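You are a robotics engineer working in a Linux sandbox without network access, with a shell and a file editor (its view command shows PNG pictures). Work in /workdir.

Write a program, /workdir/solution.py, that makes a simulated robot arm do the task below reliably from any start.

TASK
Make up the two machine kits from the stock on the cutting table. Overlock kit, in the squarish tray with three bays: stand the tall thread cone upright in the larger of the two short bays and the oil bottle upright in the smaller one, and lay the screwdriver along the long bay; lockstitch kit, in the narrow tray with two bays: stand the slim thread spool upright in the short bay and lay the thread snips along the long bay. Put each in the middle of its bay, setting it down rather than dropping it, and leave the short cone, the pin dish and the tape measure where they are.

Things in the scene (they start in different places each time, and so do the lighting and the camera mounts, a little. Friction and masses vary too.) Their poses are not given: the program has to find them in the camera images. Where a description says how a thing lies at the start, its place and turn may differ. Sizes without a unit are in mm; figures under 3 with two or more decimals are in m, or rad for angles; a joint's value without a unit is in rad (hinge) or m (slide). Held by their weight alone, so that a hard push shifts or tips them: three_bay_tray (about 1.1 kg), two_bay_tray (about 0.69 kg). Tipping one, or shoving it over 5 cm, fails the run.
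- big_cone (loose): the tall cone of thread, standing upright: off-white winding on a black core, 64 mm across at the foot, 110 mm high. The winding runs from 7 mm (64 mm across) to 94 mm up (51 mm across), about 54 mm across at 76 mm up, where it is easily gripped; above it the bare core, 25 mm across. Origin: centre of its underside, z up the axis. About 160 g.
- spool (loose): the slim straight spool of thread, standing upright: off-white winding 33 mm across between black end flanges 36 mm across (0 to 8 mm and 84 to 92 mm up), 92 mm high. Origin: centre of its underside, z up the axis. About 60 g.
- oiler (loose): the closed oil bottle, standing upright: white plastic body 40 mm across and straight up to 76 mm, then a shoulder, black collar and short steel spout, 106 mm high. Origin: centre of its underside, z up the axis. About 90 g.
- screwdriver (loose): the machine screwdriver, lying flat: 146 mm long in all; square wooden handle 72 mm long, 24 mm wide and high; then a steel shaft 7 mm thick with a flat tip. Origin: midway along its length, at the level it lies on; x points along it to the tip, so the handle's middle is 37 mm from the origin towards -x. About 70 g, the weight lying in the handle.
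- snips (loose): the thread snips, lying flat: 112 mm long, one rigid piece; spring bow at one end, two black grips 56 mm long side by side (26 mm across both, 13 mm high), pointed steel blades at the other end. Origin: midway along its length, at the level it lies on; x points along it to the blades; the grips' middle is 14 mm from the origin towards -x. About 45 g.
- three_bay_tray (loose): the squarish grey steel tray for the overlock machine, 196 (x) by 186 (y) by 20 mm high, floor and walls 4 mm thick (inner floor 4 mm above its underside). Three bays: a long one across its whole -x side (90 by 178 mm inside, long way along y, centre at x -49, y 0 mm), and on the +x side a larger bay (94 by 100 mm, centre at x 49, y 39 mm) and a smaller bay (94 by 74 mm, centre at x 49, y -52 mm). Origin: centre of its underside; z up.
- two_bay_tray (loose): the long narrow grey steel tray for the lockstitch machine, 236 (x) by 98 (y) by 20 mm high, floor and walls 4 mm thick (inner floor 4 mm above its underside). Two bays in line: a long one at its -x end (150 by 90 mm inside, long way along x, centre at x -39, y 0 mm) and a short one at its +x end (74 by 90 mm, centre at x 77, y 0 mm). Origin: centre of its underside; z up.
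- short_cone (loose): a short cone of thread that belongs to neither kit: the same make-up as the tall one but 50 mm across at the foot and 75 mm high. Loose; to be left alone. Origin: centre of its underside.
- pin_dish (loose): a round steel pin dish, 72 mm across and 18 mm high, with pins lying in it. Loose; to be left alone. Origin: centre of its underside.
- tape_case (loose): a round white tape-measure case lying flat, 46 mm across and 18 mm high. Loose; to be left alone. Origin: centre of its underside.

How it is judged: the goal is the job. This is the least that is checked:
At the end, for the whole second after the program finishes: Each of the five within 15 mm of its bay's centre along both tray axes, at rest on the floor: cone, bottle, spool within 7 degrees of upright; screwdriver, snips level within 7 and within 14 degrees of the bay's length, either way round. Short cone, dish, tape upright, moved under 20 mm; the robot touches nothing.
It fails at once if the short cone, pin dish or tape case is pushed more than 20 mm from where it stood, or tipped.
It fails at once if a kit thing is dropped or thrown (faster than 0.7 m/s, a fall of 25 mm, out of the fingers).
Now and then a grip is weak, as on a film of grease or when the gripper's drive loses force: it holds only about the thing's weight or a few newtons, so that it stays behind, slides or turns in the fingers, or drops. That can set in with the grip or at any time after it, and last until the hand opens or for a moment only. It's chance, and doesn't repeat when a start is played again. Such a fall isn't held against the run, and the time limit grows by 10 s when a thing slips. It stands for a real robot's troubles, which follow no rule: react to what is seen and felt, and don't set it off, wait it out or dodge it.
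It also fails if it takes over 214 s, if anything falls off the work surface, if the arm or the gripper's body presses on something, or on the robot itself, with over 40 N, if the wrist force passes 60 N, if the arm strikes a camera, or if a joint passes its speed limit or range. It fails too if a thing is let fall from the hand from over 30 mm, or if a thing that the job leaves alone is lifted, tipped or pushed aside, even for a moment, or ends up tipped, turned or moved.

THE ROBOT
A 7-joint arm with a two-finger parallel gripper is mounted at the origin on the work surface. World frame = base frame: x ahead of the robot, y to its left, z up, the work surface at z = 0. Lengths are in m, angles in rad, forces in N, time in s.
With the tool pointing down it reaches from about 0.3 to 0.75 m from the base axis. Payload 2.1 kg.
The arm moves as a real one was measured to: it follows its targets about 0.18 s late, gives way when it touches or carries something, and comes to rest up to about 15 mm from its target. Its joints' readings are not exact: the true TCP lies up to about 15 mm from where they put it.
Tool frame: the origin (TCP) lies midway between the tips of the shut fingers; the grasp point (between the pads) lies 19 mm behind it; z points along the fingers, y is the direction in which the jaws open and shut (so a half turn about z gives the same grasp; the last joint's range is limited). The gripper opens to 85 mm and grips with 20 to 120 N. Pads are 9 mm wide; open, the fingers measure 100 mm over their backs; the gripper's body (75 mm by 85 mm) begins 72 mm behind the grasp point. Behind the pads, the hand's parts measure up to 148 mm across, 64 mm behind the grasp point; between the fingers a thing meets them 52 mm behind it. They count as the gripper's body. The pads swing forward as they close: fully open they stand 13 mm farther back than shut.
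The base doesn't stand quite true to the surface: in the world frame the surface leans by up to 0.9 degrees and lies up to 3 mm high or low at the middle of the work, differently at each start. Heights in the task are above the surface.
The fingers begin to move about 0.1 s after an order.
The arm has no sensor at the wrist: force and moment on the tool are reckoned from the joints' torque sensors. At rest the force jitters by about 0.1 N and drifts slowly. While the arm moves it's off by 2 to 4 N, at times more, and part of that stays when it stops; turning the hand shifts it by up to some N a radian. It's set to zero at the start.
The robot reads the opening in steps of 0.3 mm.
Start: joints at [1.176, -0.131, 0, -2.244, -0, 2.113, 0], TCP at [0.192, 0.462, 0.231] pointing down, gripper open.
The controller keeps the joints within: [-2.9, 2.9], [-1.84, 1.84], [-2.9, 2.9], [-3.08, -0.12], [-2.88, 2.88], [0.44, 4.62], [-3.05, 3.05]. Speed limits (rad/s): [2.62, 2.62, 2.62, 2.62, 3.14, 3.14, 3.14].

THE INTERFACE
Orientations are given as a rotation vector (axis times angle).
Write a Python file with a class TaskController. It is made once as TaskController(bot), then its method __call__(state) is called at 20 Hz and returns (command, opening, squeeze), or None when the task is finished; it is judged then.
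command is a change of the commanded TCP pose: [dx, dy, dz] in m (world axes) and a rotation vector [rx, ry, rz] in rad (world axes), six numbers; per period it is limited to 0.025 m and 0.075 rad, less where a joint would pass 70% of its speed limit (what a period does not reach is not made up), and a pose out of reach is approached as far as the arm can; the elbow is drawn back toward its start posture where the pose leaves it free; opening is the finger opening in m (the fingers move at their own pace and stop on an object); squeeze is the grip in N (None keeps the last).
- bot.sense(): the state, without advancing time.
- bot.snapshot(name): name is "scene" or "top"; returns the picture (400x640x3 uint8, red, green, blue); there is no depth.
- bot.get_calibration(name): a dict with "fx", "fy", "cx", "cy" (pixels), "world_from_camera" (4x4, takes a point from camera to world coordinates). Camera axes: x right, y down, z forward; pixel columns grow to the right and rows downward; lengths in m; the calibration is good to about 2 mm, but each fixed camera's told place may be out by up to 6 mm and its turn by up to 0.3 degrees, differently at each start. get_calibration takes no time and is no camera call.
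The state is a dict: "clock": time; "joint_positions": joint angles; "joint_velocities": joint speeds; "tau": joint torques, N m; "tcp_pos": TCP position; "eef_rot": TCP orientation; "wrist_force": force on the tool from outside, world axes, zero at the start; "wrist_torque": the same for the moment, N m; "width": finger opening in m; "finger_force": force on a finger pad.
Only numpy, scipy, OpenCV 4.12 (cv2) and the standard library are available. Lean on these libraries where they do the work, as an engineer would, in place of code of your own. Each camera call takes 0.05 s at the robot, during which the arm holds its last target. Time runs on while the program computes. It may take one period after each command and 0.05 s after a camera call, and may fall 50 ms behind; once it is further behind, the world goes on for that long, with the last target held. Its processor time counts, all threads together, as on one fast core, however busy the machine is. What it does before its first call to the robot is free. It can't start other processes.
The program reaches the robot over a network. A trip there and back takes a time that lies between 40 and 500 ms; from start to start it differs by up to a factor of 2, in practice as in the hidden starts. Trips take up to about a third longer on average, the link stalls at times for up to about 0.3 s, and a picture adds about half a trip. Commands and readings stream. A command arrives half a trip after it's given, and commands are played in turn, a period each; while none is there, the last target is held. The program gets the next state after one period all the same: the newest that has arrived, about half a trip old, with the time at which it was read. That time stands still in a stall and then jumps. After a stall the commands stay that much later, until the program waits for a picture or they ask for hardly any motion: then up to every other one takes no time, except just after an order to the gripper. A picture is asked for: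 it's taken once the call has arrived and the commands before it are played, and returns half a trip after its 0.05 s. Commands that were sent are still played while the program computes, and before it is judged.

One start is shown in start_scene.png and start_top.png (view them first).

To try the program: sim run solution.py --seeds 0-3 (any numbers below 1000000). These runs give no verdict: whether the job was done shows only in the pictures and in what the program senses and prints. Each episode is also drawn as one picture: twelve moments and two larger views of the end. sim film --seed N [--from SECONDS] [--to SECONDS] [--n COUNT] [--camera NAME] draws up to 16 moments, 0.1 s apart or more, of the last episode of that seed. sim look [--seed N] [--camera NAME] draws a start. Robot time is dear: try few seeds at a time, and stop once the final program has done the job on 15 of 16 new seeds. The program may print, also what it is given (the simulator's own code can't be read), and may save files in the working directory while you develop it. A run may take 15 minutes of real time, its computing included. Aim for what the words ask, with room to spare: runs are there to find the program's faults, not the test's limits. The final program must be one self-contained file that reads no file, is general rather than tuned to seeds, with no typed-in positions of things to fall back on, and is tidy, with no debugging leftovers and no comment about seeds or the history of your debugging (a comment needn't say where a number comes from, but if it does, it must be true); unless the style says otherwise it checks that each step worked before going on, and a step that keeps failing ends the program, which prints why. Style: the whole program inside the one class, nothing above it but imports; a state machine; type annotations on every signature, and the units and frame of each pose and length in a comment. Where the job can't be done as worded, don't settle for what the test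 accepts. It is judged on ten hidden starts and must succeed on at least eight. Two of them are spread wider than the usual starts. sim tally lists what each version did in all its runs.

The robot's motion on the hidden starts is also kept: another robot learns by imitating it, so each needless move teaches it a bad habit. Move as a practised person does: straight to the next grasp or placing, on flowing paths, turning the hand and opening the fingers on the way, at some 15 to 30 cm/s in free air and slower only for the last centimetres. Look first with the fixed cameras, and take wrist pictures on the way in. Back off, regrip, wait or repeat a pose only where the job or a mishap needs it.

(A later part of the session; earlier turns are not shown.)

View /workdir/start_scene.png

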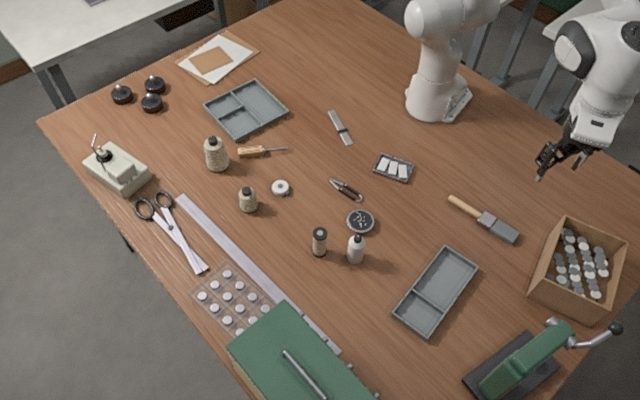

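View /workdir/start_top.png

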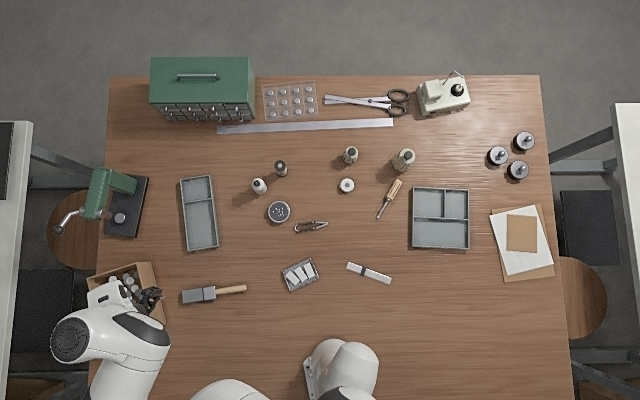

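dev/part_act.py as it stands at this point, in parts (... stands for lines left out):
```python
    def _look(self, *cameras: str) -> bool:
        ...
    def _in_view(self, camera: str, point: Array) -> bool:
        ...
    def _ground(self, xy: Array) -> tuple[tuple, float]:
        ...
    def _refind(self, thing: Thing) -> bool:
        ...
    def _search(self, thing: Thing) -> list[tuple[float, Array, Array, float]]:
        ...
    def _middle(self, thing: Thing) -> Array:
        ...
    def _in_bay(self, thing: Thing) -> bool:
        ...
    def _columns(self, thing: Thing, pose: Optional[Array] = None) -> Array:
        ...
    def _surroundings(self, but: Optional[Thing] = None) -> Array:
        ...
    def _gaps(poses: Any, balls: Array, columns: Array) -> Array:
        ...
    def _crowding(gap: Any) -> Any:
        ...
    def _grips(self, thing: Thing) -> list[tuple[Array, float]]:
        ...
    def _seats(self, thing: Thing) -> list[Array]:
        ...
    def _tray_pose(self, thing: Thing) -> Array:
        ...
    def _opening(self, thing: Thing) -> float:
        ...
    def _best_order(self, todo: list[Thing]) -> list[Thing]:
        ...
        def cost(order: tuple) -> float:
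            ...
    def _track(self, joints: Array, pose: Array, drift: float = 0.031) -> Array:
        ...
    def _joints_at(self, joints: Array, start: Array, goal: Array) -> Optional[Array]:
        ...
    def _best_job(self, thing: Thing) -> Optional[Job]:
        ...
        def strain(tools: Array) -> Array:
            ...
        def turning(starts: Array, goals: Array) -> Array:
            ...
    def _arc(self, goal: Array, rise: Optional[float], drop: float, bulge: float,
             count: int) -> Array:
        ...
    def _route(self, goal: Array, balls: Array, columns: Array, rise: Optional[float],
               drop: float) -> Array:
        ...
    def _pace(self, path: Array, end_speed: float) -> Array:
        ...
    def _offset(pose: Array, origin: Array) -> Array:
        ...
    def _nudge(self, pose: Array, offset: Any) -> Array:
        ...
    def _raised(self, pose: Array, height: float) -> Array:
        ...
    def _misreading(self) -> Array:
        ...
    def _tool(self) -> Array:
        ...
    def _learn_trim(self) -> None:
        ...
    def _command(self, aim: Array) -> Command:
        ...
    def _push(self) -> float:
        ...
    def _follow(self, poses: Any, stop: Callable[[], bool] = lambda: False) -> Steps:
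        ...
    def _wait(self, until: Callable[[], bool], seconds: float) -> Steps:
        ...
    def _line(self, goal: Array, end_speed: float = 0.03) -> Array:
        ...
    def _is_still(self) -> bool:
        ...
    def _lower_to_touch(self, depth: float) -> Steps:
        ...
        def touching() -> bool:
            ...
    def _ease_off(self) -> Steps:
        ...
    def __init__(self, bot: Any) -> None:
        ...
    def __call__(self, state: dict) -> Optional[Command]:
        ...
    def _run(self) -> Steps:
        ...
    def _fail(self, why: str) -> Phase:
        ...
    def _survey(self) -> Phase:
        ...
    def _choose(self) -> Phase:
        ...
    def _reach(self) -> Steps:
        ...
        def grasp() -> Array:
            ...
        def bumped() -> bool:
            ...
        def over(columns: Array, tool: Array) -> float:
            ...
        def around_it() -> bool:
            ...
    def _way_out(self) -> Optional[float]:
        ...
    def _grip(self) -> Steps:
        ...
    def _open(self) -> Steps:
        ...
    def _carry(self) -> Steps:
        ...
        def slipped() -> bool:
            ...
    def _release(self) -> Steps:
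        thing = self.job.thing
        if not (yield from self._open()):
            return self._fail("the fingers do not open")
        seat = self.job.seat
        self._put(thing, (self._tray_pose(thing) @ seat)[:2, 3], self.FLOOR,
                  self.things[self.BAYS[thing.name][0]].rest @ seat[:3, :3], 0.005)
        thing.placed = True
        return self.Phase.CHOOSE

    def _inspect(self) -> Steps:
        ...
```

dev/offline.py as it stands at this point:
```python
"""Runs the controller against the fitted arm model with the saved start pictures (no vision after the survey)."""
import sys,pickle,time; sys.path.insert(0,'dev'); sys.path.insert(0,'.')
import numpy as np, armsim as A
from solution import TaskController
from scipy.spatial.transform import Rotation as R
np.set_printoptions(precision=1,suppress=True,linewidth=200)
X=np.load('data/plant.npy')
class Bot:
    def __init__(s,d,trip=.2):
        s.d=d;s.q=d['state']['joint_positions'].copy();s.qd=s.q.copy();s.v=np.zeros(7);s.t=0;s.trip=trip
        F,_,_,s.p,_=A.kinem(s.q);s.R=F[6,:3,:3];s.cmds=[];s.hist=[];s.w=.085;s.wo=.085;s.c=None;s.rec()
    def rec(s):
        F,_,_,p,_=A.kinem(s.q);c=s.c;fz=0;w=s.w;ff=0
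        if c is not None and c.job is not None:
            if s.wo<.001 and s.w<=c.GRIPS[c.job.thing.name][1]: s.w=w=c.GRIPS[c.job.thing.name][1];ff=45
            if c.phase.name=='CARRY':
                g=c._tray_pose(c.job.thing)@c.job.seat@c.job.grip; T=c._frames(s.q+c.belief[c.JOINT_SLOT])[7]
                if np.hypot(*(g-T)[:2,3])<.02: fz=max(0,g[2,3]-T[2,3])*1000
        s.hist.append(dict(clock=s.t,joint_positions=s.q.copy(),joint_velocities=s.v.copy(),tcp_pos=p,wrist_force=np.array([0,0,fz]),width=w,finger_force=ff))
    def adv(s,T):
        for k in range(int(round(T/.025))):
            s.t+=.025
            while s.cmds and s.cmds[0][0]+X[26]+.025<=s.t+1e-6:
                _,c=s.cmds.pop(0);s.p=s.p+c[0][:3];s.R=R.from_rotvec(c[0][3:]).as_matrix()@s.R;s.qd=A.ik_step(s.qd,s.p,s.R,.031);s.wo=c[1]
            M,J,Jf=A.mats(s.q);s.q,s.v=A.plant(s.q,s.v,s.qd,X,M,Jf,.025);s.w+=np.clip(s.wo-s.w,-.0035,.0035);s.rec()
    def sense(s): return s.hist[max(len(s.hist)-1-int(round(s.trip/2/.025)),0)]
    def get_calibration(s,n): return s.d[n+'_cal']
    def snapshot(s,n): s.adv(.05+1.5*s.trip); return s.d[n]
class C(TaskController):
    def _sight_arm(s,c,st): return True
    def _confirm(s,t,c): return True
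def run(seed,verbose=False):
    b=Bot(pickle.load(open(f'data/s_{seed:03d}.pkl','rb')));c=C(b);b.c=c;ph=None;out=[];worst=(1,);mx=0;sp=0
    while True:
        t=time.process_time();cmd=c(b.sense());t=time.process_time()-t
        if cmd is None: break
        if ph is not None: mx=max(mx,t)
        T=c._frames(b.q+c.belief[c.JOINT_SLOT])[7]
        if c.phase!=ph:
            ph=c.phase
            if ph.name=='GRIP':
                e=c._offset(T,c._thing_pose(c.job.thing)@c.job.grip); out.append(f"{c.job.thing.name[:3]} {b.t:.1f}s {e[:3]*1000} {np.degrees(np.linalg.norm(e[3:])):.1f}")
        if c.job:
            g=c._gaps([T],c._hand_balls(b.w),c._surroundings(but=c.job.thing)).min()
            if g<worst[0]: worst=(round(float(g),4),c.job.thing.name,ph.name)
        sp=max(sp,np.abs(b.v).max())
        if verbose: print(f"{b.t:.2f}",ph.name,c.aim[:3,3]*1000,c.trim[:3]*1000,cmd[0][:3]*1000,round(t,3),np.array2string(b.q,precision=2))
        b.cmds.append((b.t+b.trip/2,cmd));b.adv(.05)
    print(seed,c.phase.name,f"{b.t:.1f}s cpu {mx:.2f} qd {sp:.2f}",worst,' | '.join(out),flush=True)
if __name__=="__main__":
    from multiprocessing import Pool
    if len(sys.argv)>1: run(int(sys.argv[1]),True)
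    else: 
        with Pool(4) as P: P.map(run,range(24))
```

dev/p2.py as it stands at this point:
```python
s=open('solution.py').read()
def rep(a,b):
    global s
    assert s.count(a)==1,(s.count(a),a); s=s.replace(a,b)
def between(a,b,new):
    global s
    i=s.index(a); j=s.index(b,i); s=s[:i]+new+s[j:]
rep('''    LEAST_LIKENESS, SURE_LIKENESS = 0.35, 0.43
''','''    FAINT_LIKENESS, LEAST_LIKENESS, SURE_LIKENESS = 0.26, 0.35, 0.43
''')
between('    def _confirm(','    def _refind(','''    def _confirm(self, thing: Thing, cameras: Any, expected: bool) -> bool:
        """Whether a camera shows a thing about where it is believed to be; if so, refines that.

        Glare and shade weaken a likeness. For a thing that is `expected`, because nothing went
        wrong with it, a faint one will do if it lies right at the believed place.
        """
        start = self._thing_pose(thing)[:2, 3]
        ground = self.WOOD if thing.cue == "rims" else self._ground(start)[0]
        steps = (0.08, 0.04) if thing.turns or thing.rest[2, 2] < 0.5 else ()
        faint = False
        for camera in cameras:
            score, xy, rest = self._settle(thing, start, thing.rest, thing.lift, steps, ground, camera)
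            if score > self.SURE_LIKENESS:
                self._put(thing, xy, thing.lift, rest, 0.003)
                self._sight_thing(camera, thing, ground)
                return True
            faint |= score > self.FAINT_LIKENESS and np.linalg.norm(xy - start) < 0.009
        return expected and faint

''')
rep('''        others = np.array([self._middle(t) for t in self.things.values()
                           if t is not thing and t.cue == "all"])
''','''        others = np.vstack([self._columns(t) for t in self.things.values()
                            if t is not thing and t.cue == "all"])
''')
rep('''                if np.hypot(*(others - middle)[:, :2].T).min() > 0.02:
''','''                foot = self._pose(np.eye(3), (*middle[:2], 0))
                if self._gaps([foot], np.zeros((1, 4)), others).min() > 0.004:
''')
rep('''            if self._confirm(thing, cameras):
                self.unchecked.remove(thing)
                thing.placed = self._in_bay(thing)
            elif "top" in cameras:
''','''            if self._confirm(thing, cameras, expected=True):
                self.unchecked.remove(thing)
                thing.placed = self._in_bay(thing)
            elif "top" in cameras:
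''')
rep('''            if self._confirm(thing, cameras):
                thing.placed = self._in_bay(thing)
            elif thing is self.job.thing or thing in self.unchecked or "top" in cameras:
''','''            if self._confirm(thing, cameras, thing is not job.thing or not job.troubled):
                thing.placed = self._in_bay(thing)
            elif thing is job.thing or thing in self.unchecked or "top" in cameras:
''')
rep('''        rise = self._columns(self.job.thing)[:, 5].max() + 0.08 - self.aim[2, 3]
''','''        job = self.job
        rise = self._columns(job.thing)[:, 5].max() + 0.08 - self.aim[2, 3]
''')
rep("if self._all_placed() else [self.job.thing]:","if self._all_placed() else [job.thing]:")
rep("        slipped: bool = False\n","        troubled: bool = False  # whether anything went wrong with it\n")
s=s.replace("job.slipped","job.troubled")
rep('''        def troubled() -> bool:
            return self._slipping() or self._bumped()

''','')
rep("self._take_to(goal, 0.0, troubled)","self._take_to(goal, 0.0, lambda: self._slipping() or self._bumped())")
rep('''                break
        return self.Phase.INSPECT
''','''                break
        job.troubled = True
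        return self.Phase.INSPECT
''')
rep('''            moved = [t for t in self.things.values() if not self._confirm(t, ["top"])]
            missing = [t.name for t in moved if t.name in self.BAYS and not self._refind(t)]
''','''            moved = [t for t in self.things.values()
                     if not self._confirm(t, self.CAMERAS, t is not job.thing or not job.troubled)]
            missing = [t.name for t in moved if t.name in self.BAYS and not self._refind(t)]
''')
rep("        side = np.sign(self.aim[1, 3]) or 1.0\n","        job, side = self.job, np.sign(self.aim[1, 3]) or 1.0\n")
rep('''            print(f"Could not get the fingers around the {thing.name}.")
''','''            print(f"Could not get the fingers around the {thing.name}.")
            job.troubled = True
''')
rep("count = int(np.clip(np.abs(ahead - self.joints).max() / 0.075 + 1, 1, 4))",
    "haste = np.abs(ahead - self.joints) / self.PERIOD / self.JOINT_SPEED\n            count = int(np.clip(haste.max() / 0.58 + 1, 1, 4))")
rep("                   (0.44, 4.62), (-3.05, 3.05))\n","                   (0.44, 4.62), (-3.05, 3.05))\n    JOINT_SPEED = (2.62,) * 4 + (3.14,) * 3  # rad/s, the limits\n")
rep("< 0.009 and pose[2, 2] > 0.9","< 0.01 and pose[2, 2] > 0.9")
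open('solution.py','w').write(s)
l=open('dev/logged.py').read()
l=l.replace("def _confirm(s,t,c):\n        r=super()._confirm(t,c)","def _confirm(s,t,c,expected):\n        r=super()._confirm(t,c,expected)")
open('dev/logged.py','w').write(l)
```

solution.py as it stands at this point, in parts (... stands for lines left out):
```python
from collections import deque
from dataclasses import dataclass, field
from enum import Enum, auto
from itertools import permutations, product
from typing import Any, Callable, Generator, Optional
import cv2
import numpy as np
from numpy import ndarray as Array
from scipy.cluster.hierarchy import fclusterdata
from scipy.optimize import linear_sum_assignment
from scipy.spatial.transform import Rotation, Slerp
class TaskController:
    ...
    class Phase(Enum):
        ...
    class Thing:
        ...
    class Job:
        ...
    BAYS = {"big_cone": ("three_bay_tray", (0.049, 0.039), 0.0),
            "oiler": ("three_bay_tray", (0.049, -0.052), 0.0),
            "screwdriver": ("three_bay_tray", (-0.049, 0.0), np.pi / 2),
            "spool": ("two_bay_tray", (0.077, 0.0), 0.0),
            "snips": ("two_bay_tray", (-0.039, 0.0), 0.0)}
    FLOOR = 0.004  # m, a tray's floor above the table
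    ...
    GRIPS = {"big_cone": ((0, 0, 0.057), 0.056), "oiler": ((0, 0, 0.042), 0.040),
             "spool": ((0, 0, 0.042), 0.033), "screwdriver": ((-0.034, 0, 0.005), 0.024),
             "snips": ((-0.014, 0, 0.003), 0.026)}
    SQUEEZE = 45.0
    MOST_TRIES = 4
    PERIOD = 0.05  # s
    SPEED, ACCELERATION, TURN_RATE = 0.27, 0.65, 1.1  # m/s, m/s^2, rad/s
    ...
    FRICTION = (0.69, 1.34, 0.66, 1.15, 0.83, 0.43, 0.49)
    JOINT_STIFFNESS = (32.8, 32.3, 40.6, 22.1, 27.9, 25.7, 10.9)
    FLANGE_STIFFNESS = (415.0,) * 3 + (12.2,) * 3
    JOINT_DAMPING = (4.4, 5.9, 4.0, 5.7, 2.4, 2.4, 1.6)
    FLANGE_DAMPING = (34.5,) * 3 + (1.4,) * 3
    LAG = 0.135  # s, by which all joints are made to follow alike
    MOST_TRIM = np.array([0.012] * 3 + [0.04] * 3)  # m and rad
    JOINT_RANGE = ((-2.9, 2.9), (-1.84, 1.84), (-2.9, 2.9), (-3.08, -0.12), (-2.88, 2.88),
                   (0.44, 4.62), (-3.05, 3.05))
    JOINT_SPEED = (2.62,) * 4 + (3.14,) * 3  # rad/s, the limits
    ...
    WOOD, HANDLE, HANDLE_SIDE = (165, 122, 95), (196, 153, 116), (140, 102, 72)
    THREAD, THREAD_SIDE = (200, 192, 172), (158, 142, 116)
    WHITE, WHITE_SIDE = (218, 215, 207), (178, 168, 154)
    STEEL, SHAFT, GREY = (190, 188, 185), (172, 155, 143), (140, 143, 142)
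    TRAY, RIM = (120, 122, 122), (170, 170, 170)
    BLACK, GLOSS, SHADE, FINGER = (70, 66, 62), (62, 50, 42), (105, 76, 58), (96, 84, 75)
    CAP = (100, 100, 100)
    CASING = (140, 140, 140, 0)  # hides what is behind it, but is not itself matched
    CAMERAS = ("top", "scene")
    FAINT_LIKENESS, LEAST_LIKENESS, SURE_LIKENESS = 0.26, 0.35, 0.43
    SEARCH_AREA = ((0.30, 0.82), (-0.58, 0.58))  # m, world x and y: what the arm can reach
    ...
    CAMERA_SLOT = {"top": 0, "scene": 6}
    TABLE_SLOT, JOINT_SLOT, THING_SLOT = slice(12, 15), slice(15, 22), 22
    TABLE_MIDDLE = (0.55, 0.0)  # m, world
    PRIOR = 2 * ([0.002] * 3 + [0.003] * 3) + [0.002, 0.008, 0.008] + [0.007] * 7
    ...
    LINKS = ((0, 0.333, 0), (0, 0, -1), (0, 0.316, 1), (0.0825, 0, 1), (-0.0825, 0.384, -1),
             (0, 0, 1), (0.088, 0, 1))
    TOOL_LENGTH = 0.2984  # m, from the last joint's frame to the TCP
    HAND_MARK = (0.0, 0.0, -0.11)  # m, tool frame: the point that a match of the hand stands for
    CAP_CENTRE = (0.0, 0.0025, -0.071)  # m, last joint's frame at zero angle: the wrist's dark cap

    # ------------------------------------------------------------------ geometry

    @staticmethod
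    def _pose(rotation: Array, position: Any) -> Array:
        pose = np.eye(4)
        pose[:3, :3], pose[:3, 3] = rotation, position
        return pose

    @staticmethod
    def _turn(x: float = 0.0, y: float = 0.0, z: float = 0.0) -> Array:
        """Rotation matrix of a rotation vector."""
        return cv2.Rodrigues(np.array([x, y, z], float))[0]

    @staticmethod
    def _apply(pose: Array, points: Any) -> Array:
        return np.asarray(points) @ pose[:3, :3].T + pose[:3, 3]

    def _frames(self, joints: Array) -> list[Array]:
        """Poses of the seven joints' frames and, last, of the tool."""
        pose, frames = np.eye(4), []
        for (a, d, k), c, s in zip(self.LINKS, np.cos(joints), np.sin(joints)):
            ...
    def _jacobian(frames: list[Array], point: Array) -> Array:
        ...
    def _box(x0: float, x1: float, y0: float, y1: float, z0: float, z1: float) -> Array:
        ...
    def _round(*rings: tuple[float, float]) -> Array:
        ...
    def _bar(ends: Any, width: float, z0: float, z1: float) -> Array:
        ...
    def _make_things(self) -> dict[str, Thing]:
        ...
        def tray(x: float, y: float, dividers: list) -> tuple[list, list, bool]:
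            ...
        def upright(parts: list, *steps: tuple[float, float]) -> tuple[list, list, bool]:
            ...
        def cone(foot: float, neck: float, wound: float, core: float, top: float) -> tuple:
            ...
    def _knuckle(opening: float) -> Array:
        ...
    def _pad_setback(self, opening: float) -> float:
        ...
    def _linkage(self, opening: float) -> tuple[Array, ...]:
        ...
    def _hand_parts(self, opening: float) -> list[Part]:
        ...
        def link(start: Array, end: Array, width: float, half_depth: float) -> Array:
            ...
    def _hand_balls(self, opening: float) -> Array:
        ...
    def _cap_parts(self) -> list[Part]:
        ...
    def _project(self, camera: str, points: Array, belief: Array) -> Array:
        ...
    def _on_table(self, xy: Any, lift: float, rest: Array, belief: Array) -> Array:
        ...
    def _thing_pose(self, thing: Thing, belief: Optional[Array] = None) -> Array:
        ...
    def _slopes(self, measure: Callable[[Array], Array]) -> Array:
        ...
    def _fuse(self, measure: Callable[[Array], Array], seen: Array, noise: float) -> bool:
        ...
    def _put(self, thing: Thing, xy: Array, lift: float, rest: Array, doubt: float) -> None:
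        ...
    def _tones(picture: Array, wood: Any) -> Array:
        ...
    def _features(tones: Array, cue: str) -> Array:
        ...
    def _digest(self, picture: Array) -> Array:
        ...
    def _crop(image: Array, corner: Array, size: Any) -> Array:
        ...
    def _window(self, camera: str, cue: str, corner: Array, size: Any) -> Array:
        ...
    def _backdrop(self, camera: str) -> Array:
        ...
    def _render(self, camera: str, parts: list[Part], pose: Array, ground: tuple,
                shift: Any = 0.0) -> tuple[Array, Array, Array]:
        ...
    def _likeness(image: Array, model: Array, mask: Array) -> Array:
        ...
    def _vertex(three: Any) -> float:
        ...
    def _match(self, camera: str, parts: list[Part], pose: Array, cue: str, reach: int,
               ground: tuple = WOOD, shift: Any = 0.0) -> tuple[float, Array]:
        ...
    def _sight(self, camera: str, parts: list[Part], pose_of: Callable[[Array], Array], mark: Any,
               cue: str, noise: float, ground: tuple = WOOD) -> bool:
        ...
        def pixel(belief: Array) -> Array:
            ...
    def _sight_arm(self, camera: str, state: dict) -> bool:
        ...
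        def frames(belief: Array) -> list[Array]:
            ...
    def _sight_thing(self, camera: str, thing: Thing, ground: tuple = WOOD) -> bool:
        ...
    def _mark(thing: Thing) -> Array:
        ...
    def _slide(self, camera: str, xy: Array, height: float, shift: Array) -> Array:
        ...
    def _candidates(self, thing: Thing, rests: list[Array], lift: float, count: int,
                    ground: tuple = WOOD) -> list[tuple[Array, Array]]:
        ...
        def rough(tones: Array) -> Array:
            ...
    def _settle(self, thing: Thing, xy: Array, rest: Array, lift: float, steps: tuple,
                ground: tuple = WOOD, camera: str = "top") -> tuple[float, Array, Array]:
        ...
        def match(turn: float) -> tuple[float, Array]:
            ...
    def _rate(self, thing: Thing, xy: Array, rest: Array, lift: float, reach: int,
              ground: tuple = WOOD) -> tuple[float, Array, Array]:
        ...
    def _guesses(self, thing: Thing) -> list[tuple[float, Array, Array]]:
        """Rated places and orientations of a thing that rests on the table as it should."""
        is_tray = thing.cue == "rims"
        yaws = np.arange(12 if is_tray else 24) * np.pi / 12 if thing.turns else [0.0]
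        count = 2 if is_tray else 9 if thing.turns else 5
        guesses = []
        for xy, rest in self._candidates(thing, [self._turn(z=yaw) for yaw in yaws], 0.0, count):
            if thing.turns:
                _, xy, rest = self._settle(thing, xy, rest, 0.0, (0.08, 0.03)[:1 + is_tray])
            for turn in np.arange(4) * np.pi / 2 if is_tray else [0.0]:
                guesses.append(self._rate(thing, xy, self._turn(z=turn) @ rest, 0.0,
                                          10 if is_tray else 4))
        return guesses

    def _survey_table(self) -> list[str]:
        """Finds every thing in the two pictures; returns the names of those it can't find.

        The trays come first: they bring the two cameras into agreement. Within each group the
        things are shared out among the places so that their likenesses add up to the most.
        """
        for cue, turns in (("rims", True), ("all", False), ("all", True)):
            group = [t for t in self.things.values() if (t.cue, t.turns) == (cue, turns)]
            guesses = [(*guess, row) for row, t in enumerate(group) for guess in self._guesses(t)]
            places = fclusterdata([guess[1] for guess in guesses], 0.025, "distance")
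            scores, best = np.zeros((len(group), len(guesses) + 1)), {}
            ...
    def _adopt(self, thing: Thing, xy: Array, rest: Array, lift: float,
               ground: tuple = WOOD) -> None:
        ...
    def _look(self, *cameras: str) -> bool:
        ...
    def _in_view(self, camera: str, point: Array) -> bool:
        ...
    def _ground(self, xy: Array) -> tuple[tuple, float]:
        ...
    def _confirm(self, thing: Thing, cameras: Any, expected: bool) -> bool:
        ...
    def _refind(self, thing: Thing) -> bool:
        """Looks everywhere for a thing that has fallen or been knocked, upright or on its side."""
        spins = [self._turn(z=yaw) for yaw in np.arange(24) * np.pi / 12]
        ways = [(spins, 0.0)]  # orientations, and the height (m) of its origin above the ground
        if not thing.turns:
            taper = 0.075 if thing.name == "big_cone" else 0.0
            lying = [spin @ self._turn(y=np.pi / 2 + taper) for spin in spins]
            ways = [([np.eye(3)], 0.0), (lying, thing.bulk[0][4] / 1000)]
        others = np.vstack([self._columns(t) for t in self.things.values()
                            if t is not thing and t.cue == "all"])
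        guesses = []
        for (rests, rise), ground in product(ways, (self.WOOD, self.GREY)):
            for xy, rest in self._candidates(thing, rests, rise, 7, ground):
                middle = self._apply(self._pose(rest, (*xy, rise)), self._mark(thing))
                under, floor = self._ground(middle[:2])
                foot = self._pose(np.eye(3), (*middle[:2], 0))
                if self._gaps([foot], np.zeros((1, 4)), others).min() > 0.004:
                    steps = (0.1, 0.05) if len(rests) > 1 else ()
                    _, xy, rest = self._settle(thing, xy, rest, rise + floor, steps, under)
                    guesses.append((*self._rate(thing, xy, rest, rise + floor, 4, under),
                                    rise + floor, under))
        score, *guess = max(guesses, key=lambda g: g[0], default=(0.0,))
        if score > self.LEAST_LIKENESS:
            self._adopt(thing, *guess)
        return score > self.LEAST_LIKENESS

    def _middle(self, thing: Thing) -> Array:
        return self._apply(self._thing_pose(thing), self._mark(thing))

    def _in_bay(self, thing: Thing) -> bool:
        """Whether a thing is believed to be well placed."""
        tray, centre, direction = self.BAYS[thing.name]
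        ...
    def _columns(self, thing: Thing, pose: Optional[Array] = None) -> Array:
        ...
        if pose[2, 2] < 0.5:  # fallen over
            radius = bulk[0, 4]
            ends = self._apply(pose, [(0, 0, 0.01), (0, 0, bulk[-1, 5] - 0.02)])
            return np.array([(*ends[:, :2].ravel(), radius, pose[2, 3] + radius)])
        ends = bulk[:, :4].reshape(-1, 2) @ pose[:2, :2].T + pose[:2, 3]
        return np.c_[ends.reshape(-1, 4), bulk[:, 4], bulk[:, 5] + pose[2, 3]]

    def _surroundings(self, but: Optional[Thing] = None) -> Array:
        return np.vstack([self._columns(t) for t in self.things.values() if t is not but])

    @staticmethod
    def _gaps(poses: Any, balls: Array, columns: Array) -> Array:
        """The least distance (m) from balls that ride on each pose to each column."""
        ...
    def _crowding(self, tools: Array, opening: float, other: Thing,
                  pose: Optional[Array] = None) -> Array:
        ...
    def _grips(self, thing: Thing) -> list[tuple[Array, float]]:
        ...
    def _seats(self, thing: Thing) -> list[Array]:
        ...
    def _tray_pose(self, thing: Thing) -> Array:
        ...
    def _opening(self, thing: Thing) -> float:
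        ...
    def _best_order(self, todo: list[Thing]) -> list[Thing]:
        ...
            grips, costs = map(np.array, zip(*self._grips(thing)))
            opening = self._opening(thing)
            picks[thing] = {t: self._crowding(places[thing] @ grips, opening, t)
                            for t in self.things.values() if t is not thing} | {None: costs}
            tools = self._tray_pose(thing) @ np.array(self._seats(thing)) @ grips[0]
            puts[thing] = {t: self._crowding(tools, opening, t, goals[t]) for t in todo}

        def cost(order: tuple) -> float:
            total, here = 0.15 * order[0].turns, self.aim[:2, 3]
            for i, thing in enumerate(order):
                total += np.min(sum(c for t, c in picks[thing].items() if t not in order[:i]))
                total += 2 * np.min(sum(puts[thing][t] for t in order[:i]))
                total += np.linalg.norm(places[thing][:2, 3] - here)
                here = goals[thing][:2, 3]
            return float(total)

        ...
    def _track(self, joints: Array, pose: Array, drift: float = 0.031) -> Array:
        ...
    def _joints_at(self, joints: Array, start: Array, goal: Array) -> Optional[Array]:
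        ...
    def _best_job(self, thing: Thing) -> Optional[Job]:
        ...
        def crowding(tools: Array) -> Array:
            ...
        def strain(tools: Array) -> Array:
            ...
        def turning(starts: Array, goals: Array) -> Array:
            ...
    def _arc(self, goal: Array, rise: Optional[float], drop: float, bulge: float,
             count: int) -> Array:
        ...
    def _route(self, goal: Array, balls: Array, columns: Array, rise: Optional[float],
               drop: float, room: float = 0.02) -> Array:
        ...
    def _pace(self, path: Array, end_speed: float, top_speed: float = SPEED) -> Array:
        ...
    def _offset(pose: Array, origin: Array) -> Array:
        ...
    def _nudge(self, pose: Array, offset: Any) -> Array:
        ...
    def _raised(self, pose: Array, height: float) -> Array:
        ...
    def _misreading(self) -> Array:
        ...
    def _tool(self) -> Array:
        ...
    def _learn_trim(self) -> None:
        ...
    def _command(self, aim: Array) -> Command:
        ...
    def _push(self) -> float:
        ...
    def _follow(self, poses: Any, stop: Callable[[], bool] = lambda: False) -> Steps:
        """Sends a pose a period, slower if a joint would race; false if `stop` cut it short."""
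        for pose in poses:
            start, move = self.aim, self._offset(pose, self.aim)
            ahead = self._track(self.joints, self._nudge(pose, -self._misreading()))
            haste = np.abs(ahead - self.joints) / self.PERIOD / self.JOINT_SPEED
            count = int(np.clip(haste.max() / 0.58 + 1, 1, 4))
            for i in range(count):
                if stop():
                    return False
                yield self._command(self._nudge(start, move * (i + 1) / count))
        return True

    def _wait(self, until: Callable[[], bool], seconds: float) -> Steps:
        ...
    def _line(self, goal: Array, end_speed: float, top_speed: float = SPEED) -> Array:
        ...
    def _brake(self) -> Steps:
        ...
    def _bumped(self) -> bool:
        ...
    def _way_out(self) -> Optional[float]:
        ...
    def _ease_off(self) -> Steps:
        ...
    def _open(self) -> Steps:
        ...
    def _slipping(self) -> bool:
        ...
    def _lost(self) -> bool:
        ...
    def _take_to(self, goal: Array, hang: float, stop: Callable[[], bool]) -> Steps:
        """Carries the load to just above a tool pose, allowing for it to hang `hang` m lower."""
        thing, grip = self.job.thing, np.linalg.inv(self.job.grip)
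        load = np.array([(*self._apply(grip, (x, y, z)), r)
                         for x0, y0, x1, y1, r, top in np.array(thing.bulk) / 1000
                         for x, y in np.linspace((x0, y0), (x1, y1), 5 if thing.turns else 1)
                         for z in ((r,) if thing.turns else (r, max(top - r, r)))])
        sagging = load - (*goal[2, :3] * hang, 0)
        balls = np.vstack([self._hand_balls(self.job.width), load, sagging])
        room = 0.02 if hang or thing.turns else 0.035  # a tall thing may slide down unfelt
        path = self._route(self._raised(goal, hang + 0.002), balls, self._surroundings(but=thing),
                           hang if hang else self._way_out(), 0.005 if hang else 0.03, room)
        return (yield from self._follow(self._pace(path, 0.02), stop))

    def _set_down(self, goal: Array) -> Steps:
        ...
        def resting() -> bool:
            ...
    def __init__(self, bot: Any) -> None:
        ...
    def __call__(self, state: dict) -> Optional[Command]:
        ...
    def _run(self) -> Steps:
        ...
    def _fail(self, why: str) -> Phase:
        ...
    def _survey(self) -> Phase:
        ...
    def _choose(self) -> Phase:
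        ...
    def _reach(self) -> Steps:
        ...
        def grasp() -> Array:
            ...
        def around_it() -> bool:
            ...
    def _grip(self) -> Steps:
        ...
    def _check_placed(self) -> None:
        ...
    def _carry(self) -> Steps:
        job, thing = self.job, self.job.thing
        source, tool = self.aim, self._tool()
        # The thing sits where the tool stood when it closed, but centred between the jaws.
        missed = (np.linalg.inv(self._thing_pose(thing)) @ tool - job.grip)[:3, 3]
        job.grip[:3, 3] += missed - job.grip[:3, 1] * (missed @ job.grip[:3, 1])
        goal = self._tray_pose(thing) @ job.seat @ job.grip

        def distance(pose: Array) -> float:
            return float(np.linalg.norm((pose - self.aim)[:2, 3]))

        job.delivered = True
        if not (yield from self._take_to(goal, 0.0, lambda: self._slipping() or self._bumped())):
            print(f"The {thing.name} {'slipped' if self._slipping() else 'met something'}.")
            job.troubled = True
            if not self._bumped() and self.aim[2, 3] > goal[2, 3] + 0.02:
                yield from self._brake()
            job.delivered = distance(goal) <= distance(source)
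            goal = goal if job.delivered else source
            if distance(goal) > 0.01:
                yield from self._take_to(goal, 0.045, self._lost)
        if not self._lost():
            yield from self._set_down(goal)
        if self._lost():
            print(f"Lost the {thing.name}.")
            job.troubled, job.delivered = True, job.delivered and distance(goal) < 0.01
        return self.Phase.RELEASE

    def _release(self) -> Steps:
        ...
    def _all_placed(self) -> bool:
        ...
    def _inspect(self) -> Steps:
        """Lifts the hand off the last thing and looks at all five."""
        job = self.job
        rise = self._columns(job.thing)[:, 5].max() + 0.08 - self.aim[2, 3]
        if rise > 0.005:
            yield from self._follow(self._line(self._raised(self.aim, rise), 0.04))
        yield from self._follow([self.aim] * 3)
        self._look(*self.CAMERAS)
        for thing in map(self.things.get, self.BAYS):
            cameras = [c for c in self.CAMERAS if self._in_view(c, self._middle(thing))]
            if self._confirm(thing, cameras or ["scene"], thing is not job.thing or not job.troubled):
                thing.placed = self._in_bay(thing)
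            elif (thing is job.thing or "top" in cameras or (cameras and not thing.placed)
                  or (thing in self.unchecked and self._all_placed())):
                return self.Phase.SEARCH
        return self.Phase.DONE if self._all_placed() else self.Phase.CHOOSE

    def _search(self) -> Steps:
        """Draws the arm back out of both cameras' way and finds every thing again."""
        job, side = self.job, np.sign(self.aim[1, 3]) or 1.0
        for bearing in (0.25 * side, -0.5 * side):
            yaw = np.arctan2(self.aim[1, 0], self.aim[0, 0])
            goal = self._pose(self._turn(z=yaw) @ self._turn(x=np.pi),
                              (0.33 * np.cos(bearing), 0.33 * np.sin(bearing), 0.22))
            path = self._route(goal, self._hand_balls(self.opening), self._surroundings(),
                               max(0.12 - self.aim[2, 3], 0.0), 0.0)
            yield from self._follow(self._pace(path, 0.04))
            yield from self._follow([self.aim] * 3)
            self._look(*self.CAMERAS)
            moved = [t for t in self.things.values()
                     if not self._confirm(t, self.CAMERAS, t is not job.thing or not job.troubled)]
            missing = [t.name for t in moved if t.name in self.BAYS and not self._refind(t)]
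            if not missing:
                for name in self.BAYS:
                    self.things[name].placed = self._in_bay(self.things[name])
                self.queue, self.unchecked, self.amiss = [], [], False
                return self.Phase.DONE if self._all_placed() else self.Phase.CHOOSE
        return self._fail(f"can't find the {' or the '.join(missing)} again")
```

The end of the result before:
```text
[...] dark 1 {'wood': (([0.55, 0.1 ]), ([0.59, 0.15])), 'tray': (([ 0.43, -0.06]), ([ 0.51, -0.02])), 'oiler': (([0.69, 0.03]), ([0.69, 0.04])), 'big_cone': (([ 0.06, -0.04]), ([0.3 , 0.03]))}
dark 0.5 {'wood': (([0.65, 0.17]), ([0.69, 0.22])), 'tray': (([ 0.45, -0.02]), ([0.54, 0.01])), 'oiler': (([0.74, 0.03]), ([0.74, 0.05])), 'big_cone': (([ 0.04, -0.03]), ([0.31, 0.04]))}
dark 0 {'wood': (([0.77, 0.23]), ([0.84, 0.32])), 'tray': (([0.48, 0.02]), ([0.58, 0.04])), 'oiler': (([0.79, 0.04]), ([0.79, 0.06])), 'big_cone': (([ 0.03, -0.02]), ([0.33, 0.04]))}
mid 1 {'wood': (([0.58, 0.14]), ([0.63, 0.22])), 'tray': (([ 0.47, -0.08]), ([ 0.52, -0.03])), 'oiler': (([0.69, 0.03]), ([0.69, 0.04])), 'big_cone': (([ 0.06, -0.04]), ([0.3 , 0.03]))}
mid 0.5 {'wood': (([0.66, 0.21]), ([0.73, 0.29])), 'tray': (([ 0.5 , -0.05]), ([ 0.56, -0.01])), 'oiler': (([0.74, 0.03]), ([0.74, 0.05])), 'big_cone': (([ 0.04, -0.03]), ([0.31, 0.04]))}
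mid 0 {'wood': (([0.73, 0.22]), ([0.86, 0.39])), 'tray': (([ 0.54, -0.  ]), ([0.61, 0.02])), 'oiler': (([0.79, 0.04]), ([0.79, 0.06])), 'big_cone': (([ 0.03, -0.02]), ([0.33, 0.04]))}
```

```bash
cd /workdir && export OPENBLAS_NUM_THREADS=1 && cat > dev/p5.py <<'E'
s=open('solution.py').read()
def rep(a,b):
    global s
    assert s.count(a)==1,(s.count(a),a); s=s.replace(a,b)
def between(a,b,new):
    global s
    i=s.index(a); j=s.index(b,i); s=s[:i]+new+s[j:]
between('''        guesses = []
        for (rests''','    def _middle(','''        guesses = []
        for (rests, rise), ground in product(ways, (self.WOOD, self.GREY)):
            for xy, rest in self._candidates(thing, rests, rise, 7, ground):
                middle = self._apply(self._pose(rest, (*xy, rise)), self._mark(thing))[:2]
                if self._gaps([np.eye(4)], np.array([(*middle, 0, 0.004)]), others).min() < 0:
                    continue
                under, floor = self._ground(middle)
                lift, steps = rise + floor, (0.1, 0.05) if len(rests) > 1 else ()
                _, xy, rest = self._settle(thing, xy, rest, lift, steps, under)
                score, xy, rest = self._rate(thing, xy, rest, lift, 4, under)
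                pose = self._on_table(xy, lift, rest, self.belief)
                # Lying across a tray's wall is less likely than lying free.
                across = self._gaps([pose], self._balls(thing), self._surroundings(thing)).min() < -0.003
                if score > self.LEAST_LIKENESS:
                    guesses.append((score - 0.12 * across, xy, rest, lift, under))
        if guesses:
            self._adopt(thing, *max(guesses, key=lambda guess: guess[0])[1:])
        return bool(guesses)

''')
rep('''    def _surroundings(self, but''','''    @staticmethod
    def _balls(thing: Thing) -> Array:
        """Balls (x, y, z, radius in m, own frame) that cover a kit thing."""
        return np.array([(x, y, z, r) for x0, y0, x1, y1, r, top in np.array(thing.bulk) / 1000
                         for x, y in np.linspace((x0, y0), (x1, y1), 9 if thing.turns else 1)
                         for z in ((r,) if thing.turns else (r, max(top - r, r)))])

    def _surroundings(self, but''')
between('''        thing, grip = self.job.thing, np.linalg.inv''','''        sagging =''','''        thing = self.job.thing
        load = self._balls(thing)
        load[:, :3] = self._apply(np.linalg.inv(self.job.grip), load[:, :3])
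''')
rep('''
        def cost(order: tuple) -> float:
''','''        blocked = {(thing, t) for thing, t in permutations(todo, 2)  # t has fallen into thing's bay
                   if self._gaps([goals[thing]], self._balls(thing), self._columns(t)).min() < 0.003}

        def cost(order: tuple) -> float:
''')
rep('''                total += np.linalg.norm(places[thing][:2, 3] - here)
''','''                total += 10 * sum((thing, t) in blocked for t in order[i + 1:])
                total += np.linalg.norm(places[thing][:2, 3] - here)
''')
rep('''            yield from self._set_down(goal)
''','''            yield from self._set_down(goal)
            job.troubled |= bool(self._tool()[2, 3] > goal[2, 3] + 0.015)  # it came to rest early
''')
rep("haste.max() / 0.58","haste.max() / 0.55")
open('solution.py','w').write(s)
E
python3 dev/p5.py; sed -i 's/def _confirm(s,t,c)/def _confirm(s,t,c,expected)/' dev/offline.py; grep -n "_confirm\|first_picture" dev/offline.py; python3 dev/t24.py; python3 dev/offline.py 5 | tail
```

```text
31:    def _confirm(s,t,c,expected): return True
950039 21 big_cone True 0.71 [ 570.78 -188.37] rival [('0.59', array([ 466.84, -177.14]))] 0.53 s
950039 21 spool True 0.73 [ 744.31 -139.56] rival [('0.71', array([ 739.35, -231.67]))] 0.28 s
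950039 35 big_cone True 0.71 [ 570.77 -188.5 ] rival [('0.59', array([ 466.77, -177.02]))] 0.59 s
950039 35 spool True 0.73 [ 743.8  -139.77] rival [('0.70', array([ 739.53, -231.86]))] 0.30 s
950039 35 oiler True 0.46 [ 609.92 -258.17] rival [('0.39', array([ 423.35, -202.92]))] 0.44 s
950039 70.3 spool True 0.70 [ 740.   -231.96] rival [('0.70', array([ 740.58, -139.68]))] 0.46 s
950039 70.3 oiler True 0.39 [ 453.65 -222.06] rival [('0.35', array([ 432.52, -175.02]))] 0.50 s
950039 70.3 big_cone False 0.25 [333.54  29.36] rival [('0.24', array([ 445.57, -247.63]))] 0.39 s
962983 31 oiler True 0.69 [611.96 163.53] rival [('0.66', array([565.32,  94.21]))] 0.57 s
962983 31 big_cone True 0.56 [330.34 -47.54] rival [('0.46', array([295.33,  49.09]))] 0.61 s
962983 31 screwdriver True 0.56 [515.99 212.02] rival [('0.33', array([ 493.75, -221.21]))] 0.45 s
962983 50 oiler True 0.70 [611.64 163.83] rival [('0.67', array([564.93,  94.24]))] 0.60 s
962983 50 big_cone True 0.64 [588.16 391.97] rival [('0.32', array([360.44, 203.44]))] 0.63 s
962983 50 snips True 0.64 [ 477.59 -221.65] rival [('0.44', array([467.88, 313.5 ]))] 0.48 s
962983 50 screwdriver True 0.48 [442.8  286.85] rival [('0.46', array([456.58, 359.59]))] 0.54 s
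122981 57 big_cone True 0.62 [483.54 344.03] rival [('0.30', array([523.87, 339.94]))] 0.53 s
122981 57 oiler True 0.59 [461.65 257.86] rival [('0.39', array([ 422.06, -193.2 ]))] 0.44 s
122981 57 spool True 0.61 [ 547.05 -414.23] rival [('0.27', array([329.14, -39.93]))] 0.20 s
122981 57 snips False 0.29 [ 579.55 -421.68] rival [('0.23', array([ 553.48, -455.03]))] 0.33 s
122981 24.8 big_cone True 0.63 [483.42 344.25] rival [('0.32', array([431.18, -91.12]))] 0.58 s
122981 24.8 spool True 0.69 [ 613.61 -226.04] rival [('0.64', array([ 622.83, -318.07]))] 0.28 s
741501 42 big_cone True 0.52 [597.03 282.23] rival [('0.28', array([ 438.66, -151.04]))] 0.61 s
741501 42 oiler True 0.45 [584.69 193.32] rival [('0.41', array([ 437.07, -165.97]))] 0.43 s
741501 42 screwdriver True 0.61 [481.76 180.76] rival [('0.55', array([494.25, 254.44]))] 0.50 s
741501 42 snips True 0.42 [ 496.17 -366.92] rival [('0.24', array([ 642.01, -220.92]))] 0.34 s
741501 42 spool False 0.31 [ 486.66 -339.91] rival [('0.30', array([313.69,  40.43]))] 0.32 s
39.30 INSPECT [ 460.2 -343.1   91.4] [0.2 0.2 0. ] [ 0.1 -0.2  4.8] 0.001 [-0.53  0.38 -0.11 -2.12  0.08  2.49  1.03]
39.35 INSPECT [ 460.2 -343.1   95.1] [0.2 0.1 0. ] [ 0.  -0.2  4.1] 0.001 [-0.53  0.36 -0.11 -2.12  0.08  2.47  1.03]
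39.40 INSPECT [ 460.2 -343.1   98.3] [0.2 0.  0. ] [-0.1 -0.1  3.6] 0.001 [-0.53  0.34 -0.11 -2.12  0.07  2.45  1.03]
39.45 INSPECT [ 460.2 -343.1  101.1] [ 0. -0.  0.] [-0.1 -0.1  3.1] 0.001 [-0.53  0.32 -0.11 -2.12  0.07  2.43  1.04]
39.50 INSPECT [ 460.2 -343.1  103.4] [-0.1 -0.1  0. ] [-0.2 -0.1  2.6] 0.001 [-0.53  0.31 -0.11 -2.12  0.07  2.42  1.04]
39.55 INSPECT [ 460.2 -343.1  105.6] [-0.4 -0.1  0. ] [-0.2 -0.   2.3] 0.001 [-0.53  0.29 -0.11 -2.12  0.06  2.41  1.04]
39.60 INSPECT [ 460.2 -343.1  105.6] [-0.6 -0.   0. ] [-0.  -0.2  1.5] 0.001 [-0.53  0.28 -0.11 -2.12  0.06  2.39  1.04]
39.65 INSPECT [ 460.2 -343.1  105.6] [-0.7 -0.   0. ] [-0.1  0.  -0. ] 0.001 [-0.53  0.27 -0.11 -2.12  0.06  2.38  1.04]
39.70 INSPECT [ 460.2 -343.1  105.6] [-0.8  0.   0. ] [-0.1  0.  -0. ] 0.001 [-0.53  0.26 -0.11 -2.12  0.06  2.38  1.04]
5 DONE 40.4s cpu 0.04 qd 1.41 (0.0035, 'big_cone', 'REACH') sni 4.9s [-0.7 -1.7  0.2] 0.3 | big 11.0s [ 0.1 -0.2  2.6] 0.2 | spo 18.4s [-0.4 -1.5  2.7] 0.3 | oil 26.4s [0.1 2.4 2.8] 0.4 | scr 34.5s [-0.5  0.6  0.1] 0.2
```

```bash
cd /workdir && export OPENBLAS_NUM_THREADS=1 && cat > dev/p6.py <<'E'
s=open('solution.py').read()
def rep(a,b):
    global s
    assert s.count(a)==1,(s.count(a),a); s=s.replace(a,b)
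rep('''        job, side = self.job, np.sign(self.aim[1, 3]) or 1.0
''','''        side = np.sign(self.aim[1, 3]) or 1.0
        suspect = self.job.thing if self.job.troubled else None
''')
rep('''            moved = [t for t in self.things.values()
                     if not self._confirm(t, self.CAMERAS, t is not job.thing or not job.troubled)]
''','''            moved = [t for t in self.things.values()
                     if not self._confirm(t, self.CAMERAS, expected=t is not suspect)]
''')
rep('''                return self.Phase.DONE if self._all_placed() else self.Phase.CHOOSE
        return self._fail(f"can't find the''','''                return self.Phase.DONE if self._all_placed() else self.Phase.CHOOSE
            suspect = None  # it shows nowhere else, so a faint likeness will do next time
        return self._fail(f"can't find the''')
open('solution.py','w').write(s)
E
python3 dev/p6.py; sim run dev/logged.py --seeds 102,104-106
```

```text
seed 102: ran (41.99 s, 1.62 s of it while the program computed)
  peaks (forces smoothed over 0.04 s; joint_speed as a share of its limit): {'wrist_N': 6.54, 'joint_speed': 0.42}
  printed:
          look True [-2.3 -0.7] [-0.9  0.5] [1.6 0.4] step [-3.6  6.1 -3.6]
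    8.2 CARRY big_cone err [-0.5 -0.6  0. ] w 51.6 ff 50 push -1.0 cpu 0.04
    11.2 RELEASE big_cone err [-0.6 -0.  -5.1] w 51.6 ff 50 push 2.7 cpu 0.00
          look True [-0.8 -1.3] [-1.3  0. ] step [ 1.6 -1.3  0.8]
    15.2 CARRY oiler err [-0.4 -1.4  0.5] w 38.4 ff 46 push -0.5 cpu 0.06
    18.2 RELEASE oiler err [-1.1  0.1 -5.2] w 38.4 ff 46 push 2.4 cpu 0.00
    21.6 CARRY screwdriver err [-1.1 -1.3  1.1] w 22.1 ff 46 push -0.1 cpu 0.06
    24.5 RELEASE screwdriver err [-0.1  1.  -5.8] w 22.1 ff 46 push 2.2 cpu 0.00
    28.5 CARRY spool err [-1.2 -2.   2.6] w 33.6 ff 44 push -2.1 cpu 0.07
    32.2 RELEASE spool err [-2.  -1.5 -3.7] w 33.6 ff 44 push 4.0 cpu 0.00
    35.7 CARRY snips err [-0.5  1.6  2.7] w 23.2 ff 46 push -0.8 cpu 0.04
    38.1 RELEASE snips err [-1.5 -1.7 -3.8] w 23.2 ff 46 push 6.2 cpu 0.00
    38.6 INSPECT snips err [-1.  -0.5 -2.7] w 37.7 ff 0 push 3.0 cpu 0.02
          confirm['top', 'scene'] big_cone True 0.59 [-0.5  0.2] up 1.0 [595.8 279.2]
          confirm['top', 'scene'] oiler True 0.56 [-0.1  1.6] up 1.0 [583.6 190.4]
          confirm['top', 'scene'] screwdriver True 0.57 [-0.  -0.3] yaw -89.9 [493.7 253.8]
          confirm['scene'] spool True 0.48 [5.  3.2] up 1.0 [ 496.9 -368.4]
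          confirm['scene'] snips True 0.55 [3.4 3.7] yaw -178.3 [ 379.4 -373.4]
    40.4 DONE snips err [ 1.1 -0.8 -1.8] w 50.2 ff 0 push -0.7 cpu 0.13
    id 741501 joints [ 4.3  2.4  1.9 -4.5  7.2 -3.  -0. ]
seed 104: ran (49.18 s, 1.49 s of it while the program computed)
  peaks (forces smoothed over 0.04 s; joint_speed as a share of its limit): {'wrist_N': 5.69, 'joint_speed': 0.37}
  printed:
          look True [-0.7  1.1] [ 0.6 -0.2] [1.7 0.1] step [-4.9  1.8 -2.7]
    8.4 CARRY big_cone err [-0.3  0.1  0.4] w 51.6 ff 50 push -2.5 cpu 0.04
    12.1 RELEASE big_cone err [ 1.6 -0.4 -2.8] w 51.6 ff 51 push 3.7 cpu 0.00
          look True [-1.1  0. ] [-2.6 -0.3] step [ 2.7 -4.5  0.1]
          look True [0.8 0.6] [-0.  -0.2] [ 0.6 -0. ] step [-0.6  0.7 -1.3]
    16.5 CARRY oiler err [-1.4 -0.8  2.5] w 38.4 ff 47 push -0.7 cpu 0.06
    19.3 RELEASE oiler err [ 1.   0.9 -5.6] w 38.4 ff 47 push 2.4 cpu 0.00
          look True [ 0.6 -1. ] [-1.6 -0.7] step [ 1.  -1.2  0.5]
    23.8 CARRY spool err [-1.6 -3.   1.9] w 34.3 ff 45 push -0.3 cpu 0.05
    28.0 RELEASE spool err [-2.4 -1.5 -2.5] w 34.3 ff 45 push 4.4 cpu 0.00
          look True [-1.9 -0.8] step [1.8 0.9 1.1]
    32.4 CARRY screwdriver err [-0.6  0.1  0.6] w 21.8 ff 46 push -0.8 cpu 0.05
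    36.1 RELEASE screwdriver err [-2.2 -0.7 -3. ] w 21.8 ff 46 push 3.0 cpu 0.00
          look False [-0.6 -0.5] [-2.6  0.6]! step [ 0.1  0.  -0. ]
    40.6 CARRY snips err [-0.8 -1.4  1.9] w 23.2 ff 46 push -0.5 cpu 0.09
    45.0 RELEASE snips err [-2.6 -1.8 -3.6] w 23.2 ff 46 push 3.6 cpu 0.00
    45.6 INSPECT snips err [-2.7  0.5 -3.1] w 42.9 ff 0 push 1.3 cpu 0.02
          confirm['top', 'scene'] big_cone True 0.63 [-5.9 -0.6] up 1.0 [637.7 411.3]
          confirm['top', 'scene'] oiler True 0.74 [-4.2  0.8] up 1.0 [616.1 324.3]
          confirm['top', 'scene'] screwdriver True 0.55 [ 0.7 -3. ] yaw -90.6 [538.7 395.1]
          confirm['top', 'scene'] spool True 0.52 [9.6 3.2] up 1.0 [ 528.2 -414.5]
          confirm['scene'] snips True 0.62 [8.4 1.4] yaw -177.0 [ 411.  -410.3]
    47.6 DONE snips err [ 1.1 -0.9 -2. ] w 50.2 ff 0 push -1.5 cpu 0.12
    id 63992 joints [-1.7  5.1  6.7 -3.6 -2.9  0.6  0.1]
seed 105: ran (44.52 s, 1.66 s of it while the program computed)
  peaks (forces smoothed over 0.04 s; joint_speed as a share of its limit): {'wrist_N': 8.71, 'joint_speed': 0.43}
  printed:
          look True [-1.2 -0.2] [-0.6  0.5] [1.3 0.4] step [-2.8  4.4 -2.7]
    8.1 CARRY spool err [-0.8  0.5  0.9] w 31.8 ff 71 push -0.7 cpu 0.04
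    10.8 RELEASE spool err [-0.9 -3.6 -6.6] w 31.8 ff 71 push 3.4 cpu 0.00
    14.9 CARRY snips err [-1.3  0.   0.5] w 23.5 ff 46 push 0.4 cpu 0.07
    18.1 RELEASE snips err [-2.1  1.  -5.9] w 23.5 ff 46 push 3.4 cpu 0.00
          confirm[] snips False 0.61 [-0.1 -0.1] yaw 180.0 [ 550.8 -330.5]
    21.7 CARRY oiler err [-0.5  1.8  0.8] w 38.4 ff 45 push 0.7 cpu 0.04
    25.8 RELEASE oiler err [-1.3  0.1 -2.4] w 38.4 ff 45 push 4.4 cpu 0.00
    30.0 CARRY screwdriver err [-1.1 -1.4  1.4] w 22.1 ff 46 push -0.3 cpu 0.09
    33.4 RELEASE screwdriver err [-1.7  1.5 -3.3] w 22.1 ff 46 push 4.0 cpu 0.00
    37.2 CARRY big_cone err [-0.7 -0.1  0.6] w 51.9 ff 51 push 0.5 cpu 0.08
    40.6 RELEASE big_cone err [-1.6  1.1 -4.1] w 51.9 ff 51 push 3.7 cpu 0.00
    41.0 INSPECT big_cone err [-1.9  1.1 -2.2] w 66.8 ff 0 push 0.6 cpu 0.03
          confirm['scene'] big_cone True 0.72 [1.  0.4] up 1.0 [664.6 337.5]
          confirm['scene'] oiler True 0.64 [0.  2.9] up 1.0 [663.6 249. ]
          confirm['scene'] screwdriver True 0.58 [2.8 0.7] yaw 90.9 [568.4 298.8]
          confirm['top', 'scene'] spool True 0.57 [ 3.6 -0.6] up 1.0 [ 670.4 -328. ]
          confirm['top', 'scene'] snips True 0.52 [ 4.1 -0.8] yaw -178.5 [ 554.9 -331.2]
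    42.9 DONE big_cone err [ 3.  1. -2.] w 85.1 ff 0 push 0.2 cpu 0.15
    id 209277 joints [ 0.8  3.5  7.6 -5.9 10.3 -0.2 -0.1]
seed 106: ran (46.86 s, 1.82 s of it while the program computed)
  peaks (forces smoothed over 0.04 s; joint_speed as a share of its limit): {'wrist_N': 10.37, 'joint_speed': 0.34}
  printed:
          look True [0.5 1.6] [0.  2.6] [0.7 0.8] step [-4.6  4.7 -6.4]
    7.4 CARRY spool err [-0.7 -0.2  1. ] w 31.8 ff 60 push 0.1 cpu 0.04
    10.0 RELEASE spool err [-0.4  0.8 -5.5] w 31.8 ff 59 push 1.9 cpu 0.00
          look False [ 0.2 -0.7] step [0.2 0.4 0.3]
    13.8 CARRY snips err [-0.8 -0.2  1. ] w 23.2 ff 46 push 0.4 cpu 0.05
    16.4 RELEASE snips err [ 0.3 -1.4 -5.8] w 23.2 ff 46 push 5.7 cpu 0.00
    19.4 CARRY screwdriver err [-1.   1.2  2.1] w 21.8 ff 46 push 0.3 cpu 0.08
    23.4 RELEASE screwdriver err [-1.8 -2.6 -4.2] w 21.8 ff 47 push 7.0 cpu 0.00
    27.1 CARRY big_cone err [-0.9  1.6  1. ] w 52.2 ff 51 push 1.8 cpu 0.07
    The big_cone slipped.
    28.0 RELEASE big_cone err [-0.7  1.  -2.3] w 55.0 ff 8 push 1.9 cpu 0.00
    28.3 INSPECT big_cone err [ 0.1  0.2 -0.8] w 67.5 ff 0 push 0.9 cpu 0.02
          confirm['scene'] big_cone True 0.81 [-119.2  286.2] up 1.0 [541.4  -0.3]
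          confirm['scene'] oiler True 0.86 [  0.1 364.6] up 1.0 [660.3 -16.4]
          confirm['top', 'scene'] screwdriver True 0.64 [4.6 3.5] yaw -85.8 [ 557.8 -322.6]
          confirm['top', 'scene'] spool True 0.61 [0.4 1.1] up 1.0 [639.2 380.7]
          confirm['top', 'scene'] snips True 0.51 [1.2 1.6] yaw 177.1 [526.8 405.9]
    32.3 CARRY big_cone err [-0.7  0.1  0.9] w 52.2 ff 50 push 2.4 cpu 0.04
    35.3 RELEASE big_cone err [-0.6  0.2 -5.6] w 52.2 ff 50 push 2.3 cpu 0.00
    39.2 CARRY oiler err [-1.2  0.9  1.6] w 38.1 ff 45 push -0.6 cpu 0.06
    43.1 RELEASE oiler err [-1.  -0.7 -2.3] w 39.1 ff 19 push 1.6 cpu 0.00
    43.5 INSPECT oiler err [-0.7 -0.6 -1.7] w 51.2 ff 0 push 1.2 cpu 0.02
          confirm['top', 'scene'] big_cone True 0.56 [2.6 2.8] up 1.0 [ 655.5 -288.1]
          confirm['scene'] oiler True 0.41 [-0.2  0.8] up 1.0 [ 649.9 -380.9]
          confirm['scene'] screwdriver True 0.68 [1.2 5.5] yaw -93.1 [ 555.  -321.5]
          confirm['top', 'scene'] spool True 0.60 [0.4 1.4] up 1.0 [639.3 381. ]
          confirm['top', 'scene'] snips True 0.51 [0.9 1.7] yaw 176.9 [526.6 406.1]
    45.3 DONE oiler err [ 2.  -2.4 -2.7] w 69.9 ff 0 push -1.2 cpu 0.11
    id 408524 joints [ 3.1  4.5  3.3 -1.9  9.4 -0.3  0. ]
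seed 102 drawn, picture: /workdir/pics/film_48_102.png
seed 104 drawn, picture: /workdir/pics/film_48_104.png
seed 105 drawn, picture: /workdir/pics/film_48_105.png
seed 106 drawn, picture: /workdir/pics/film_48_106.png
4 run
```

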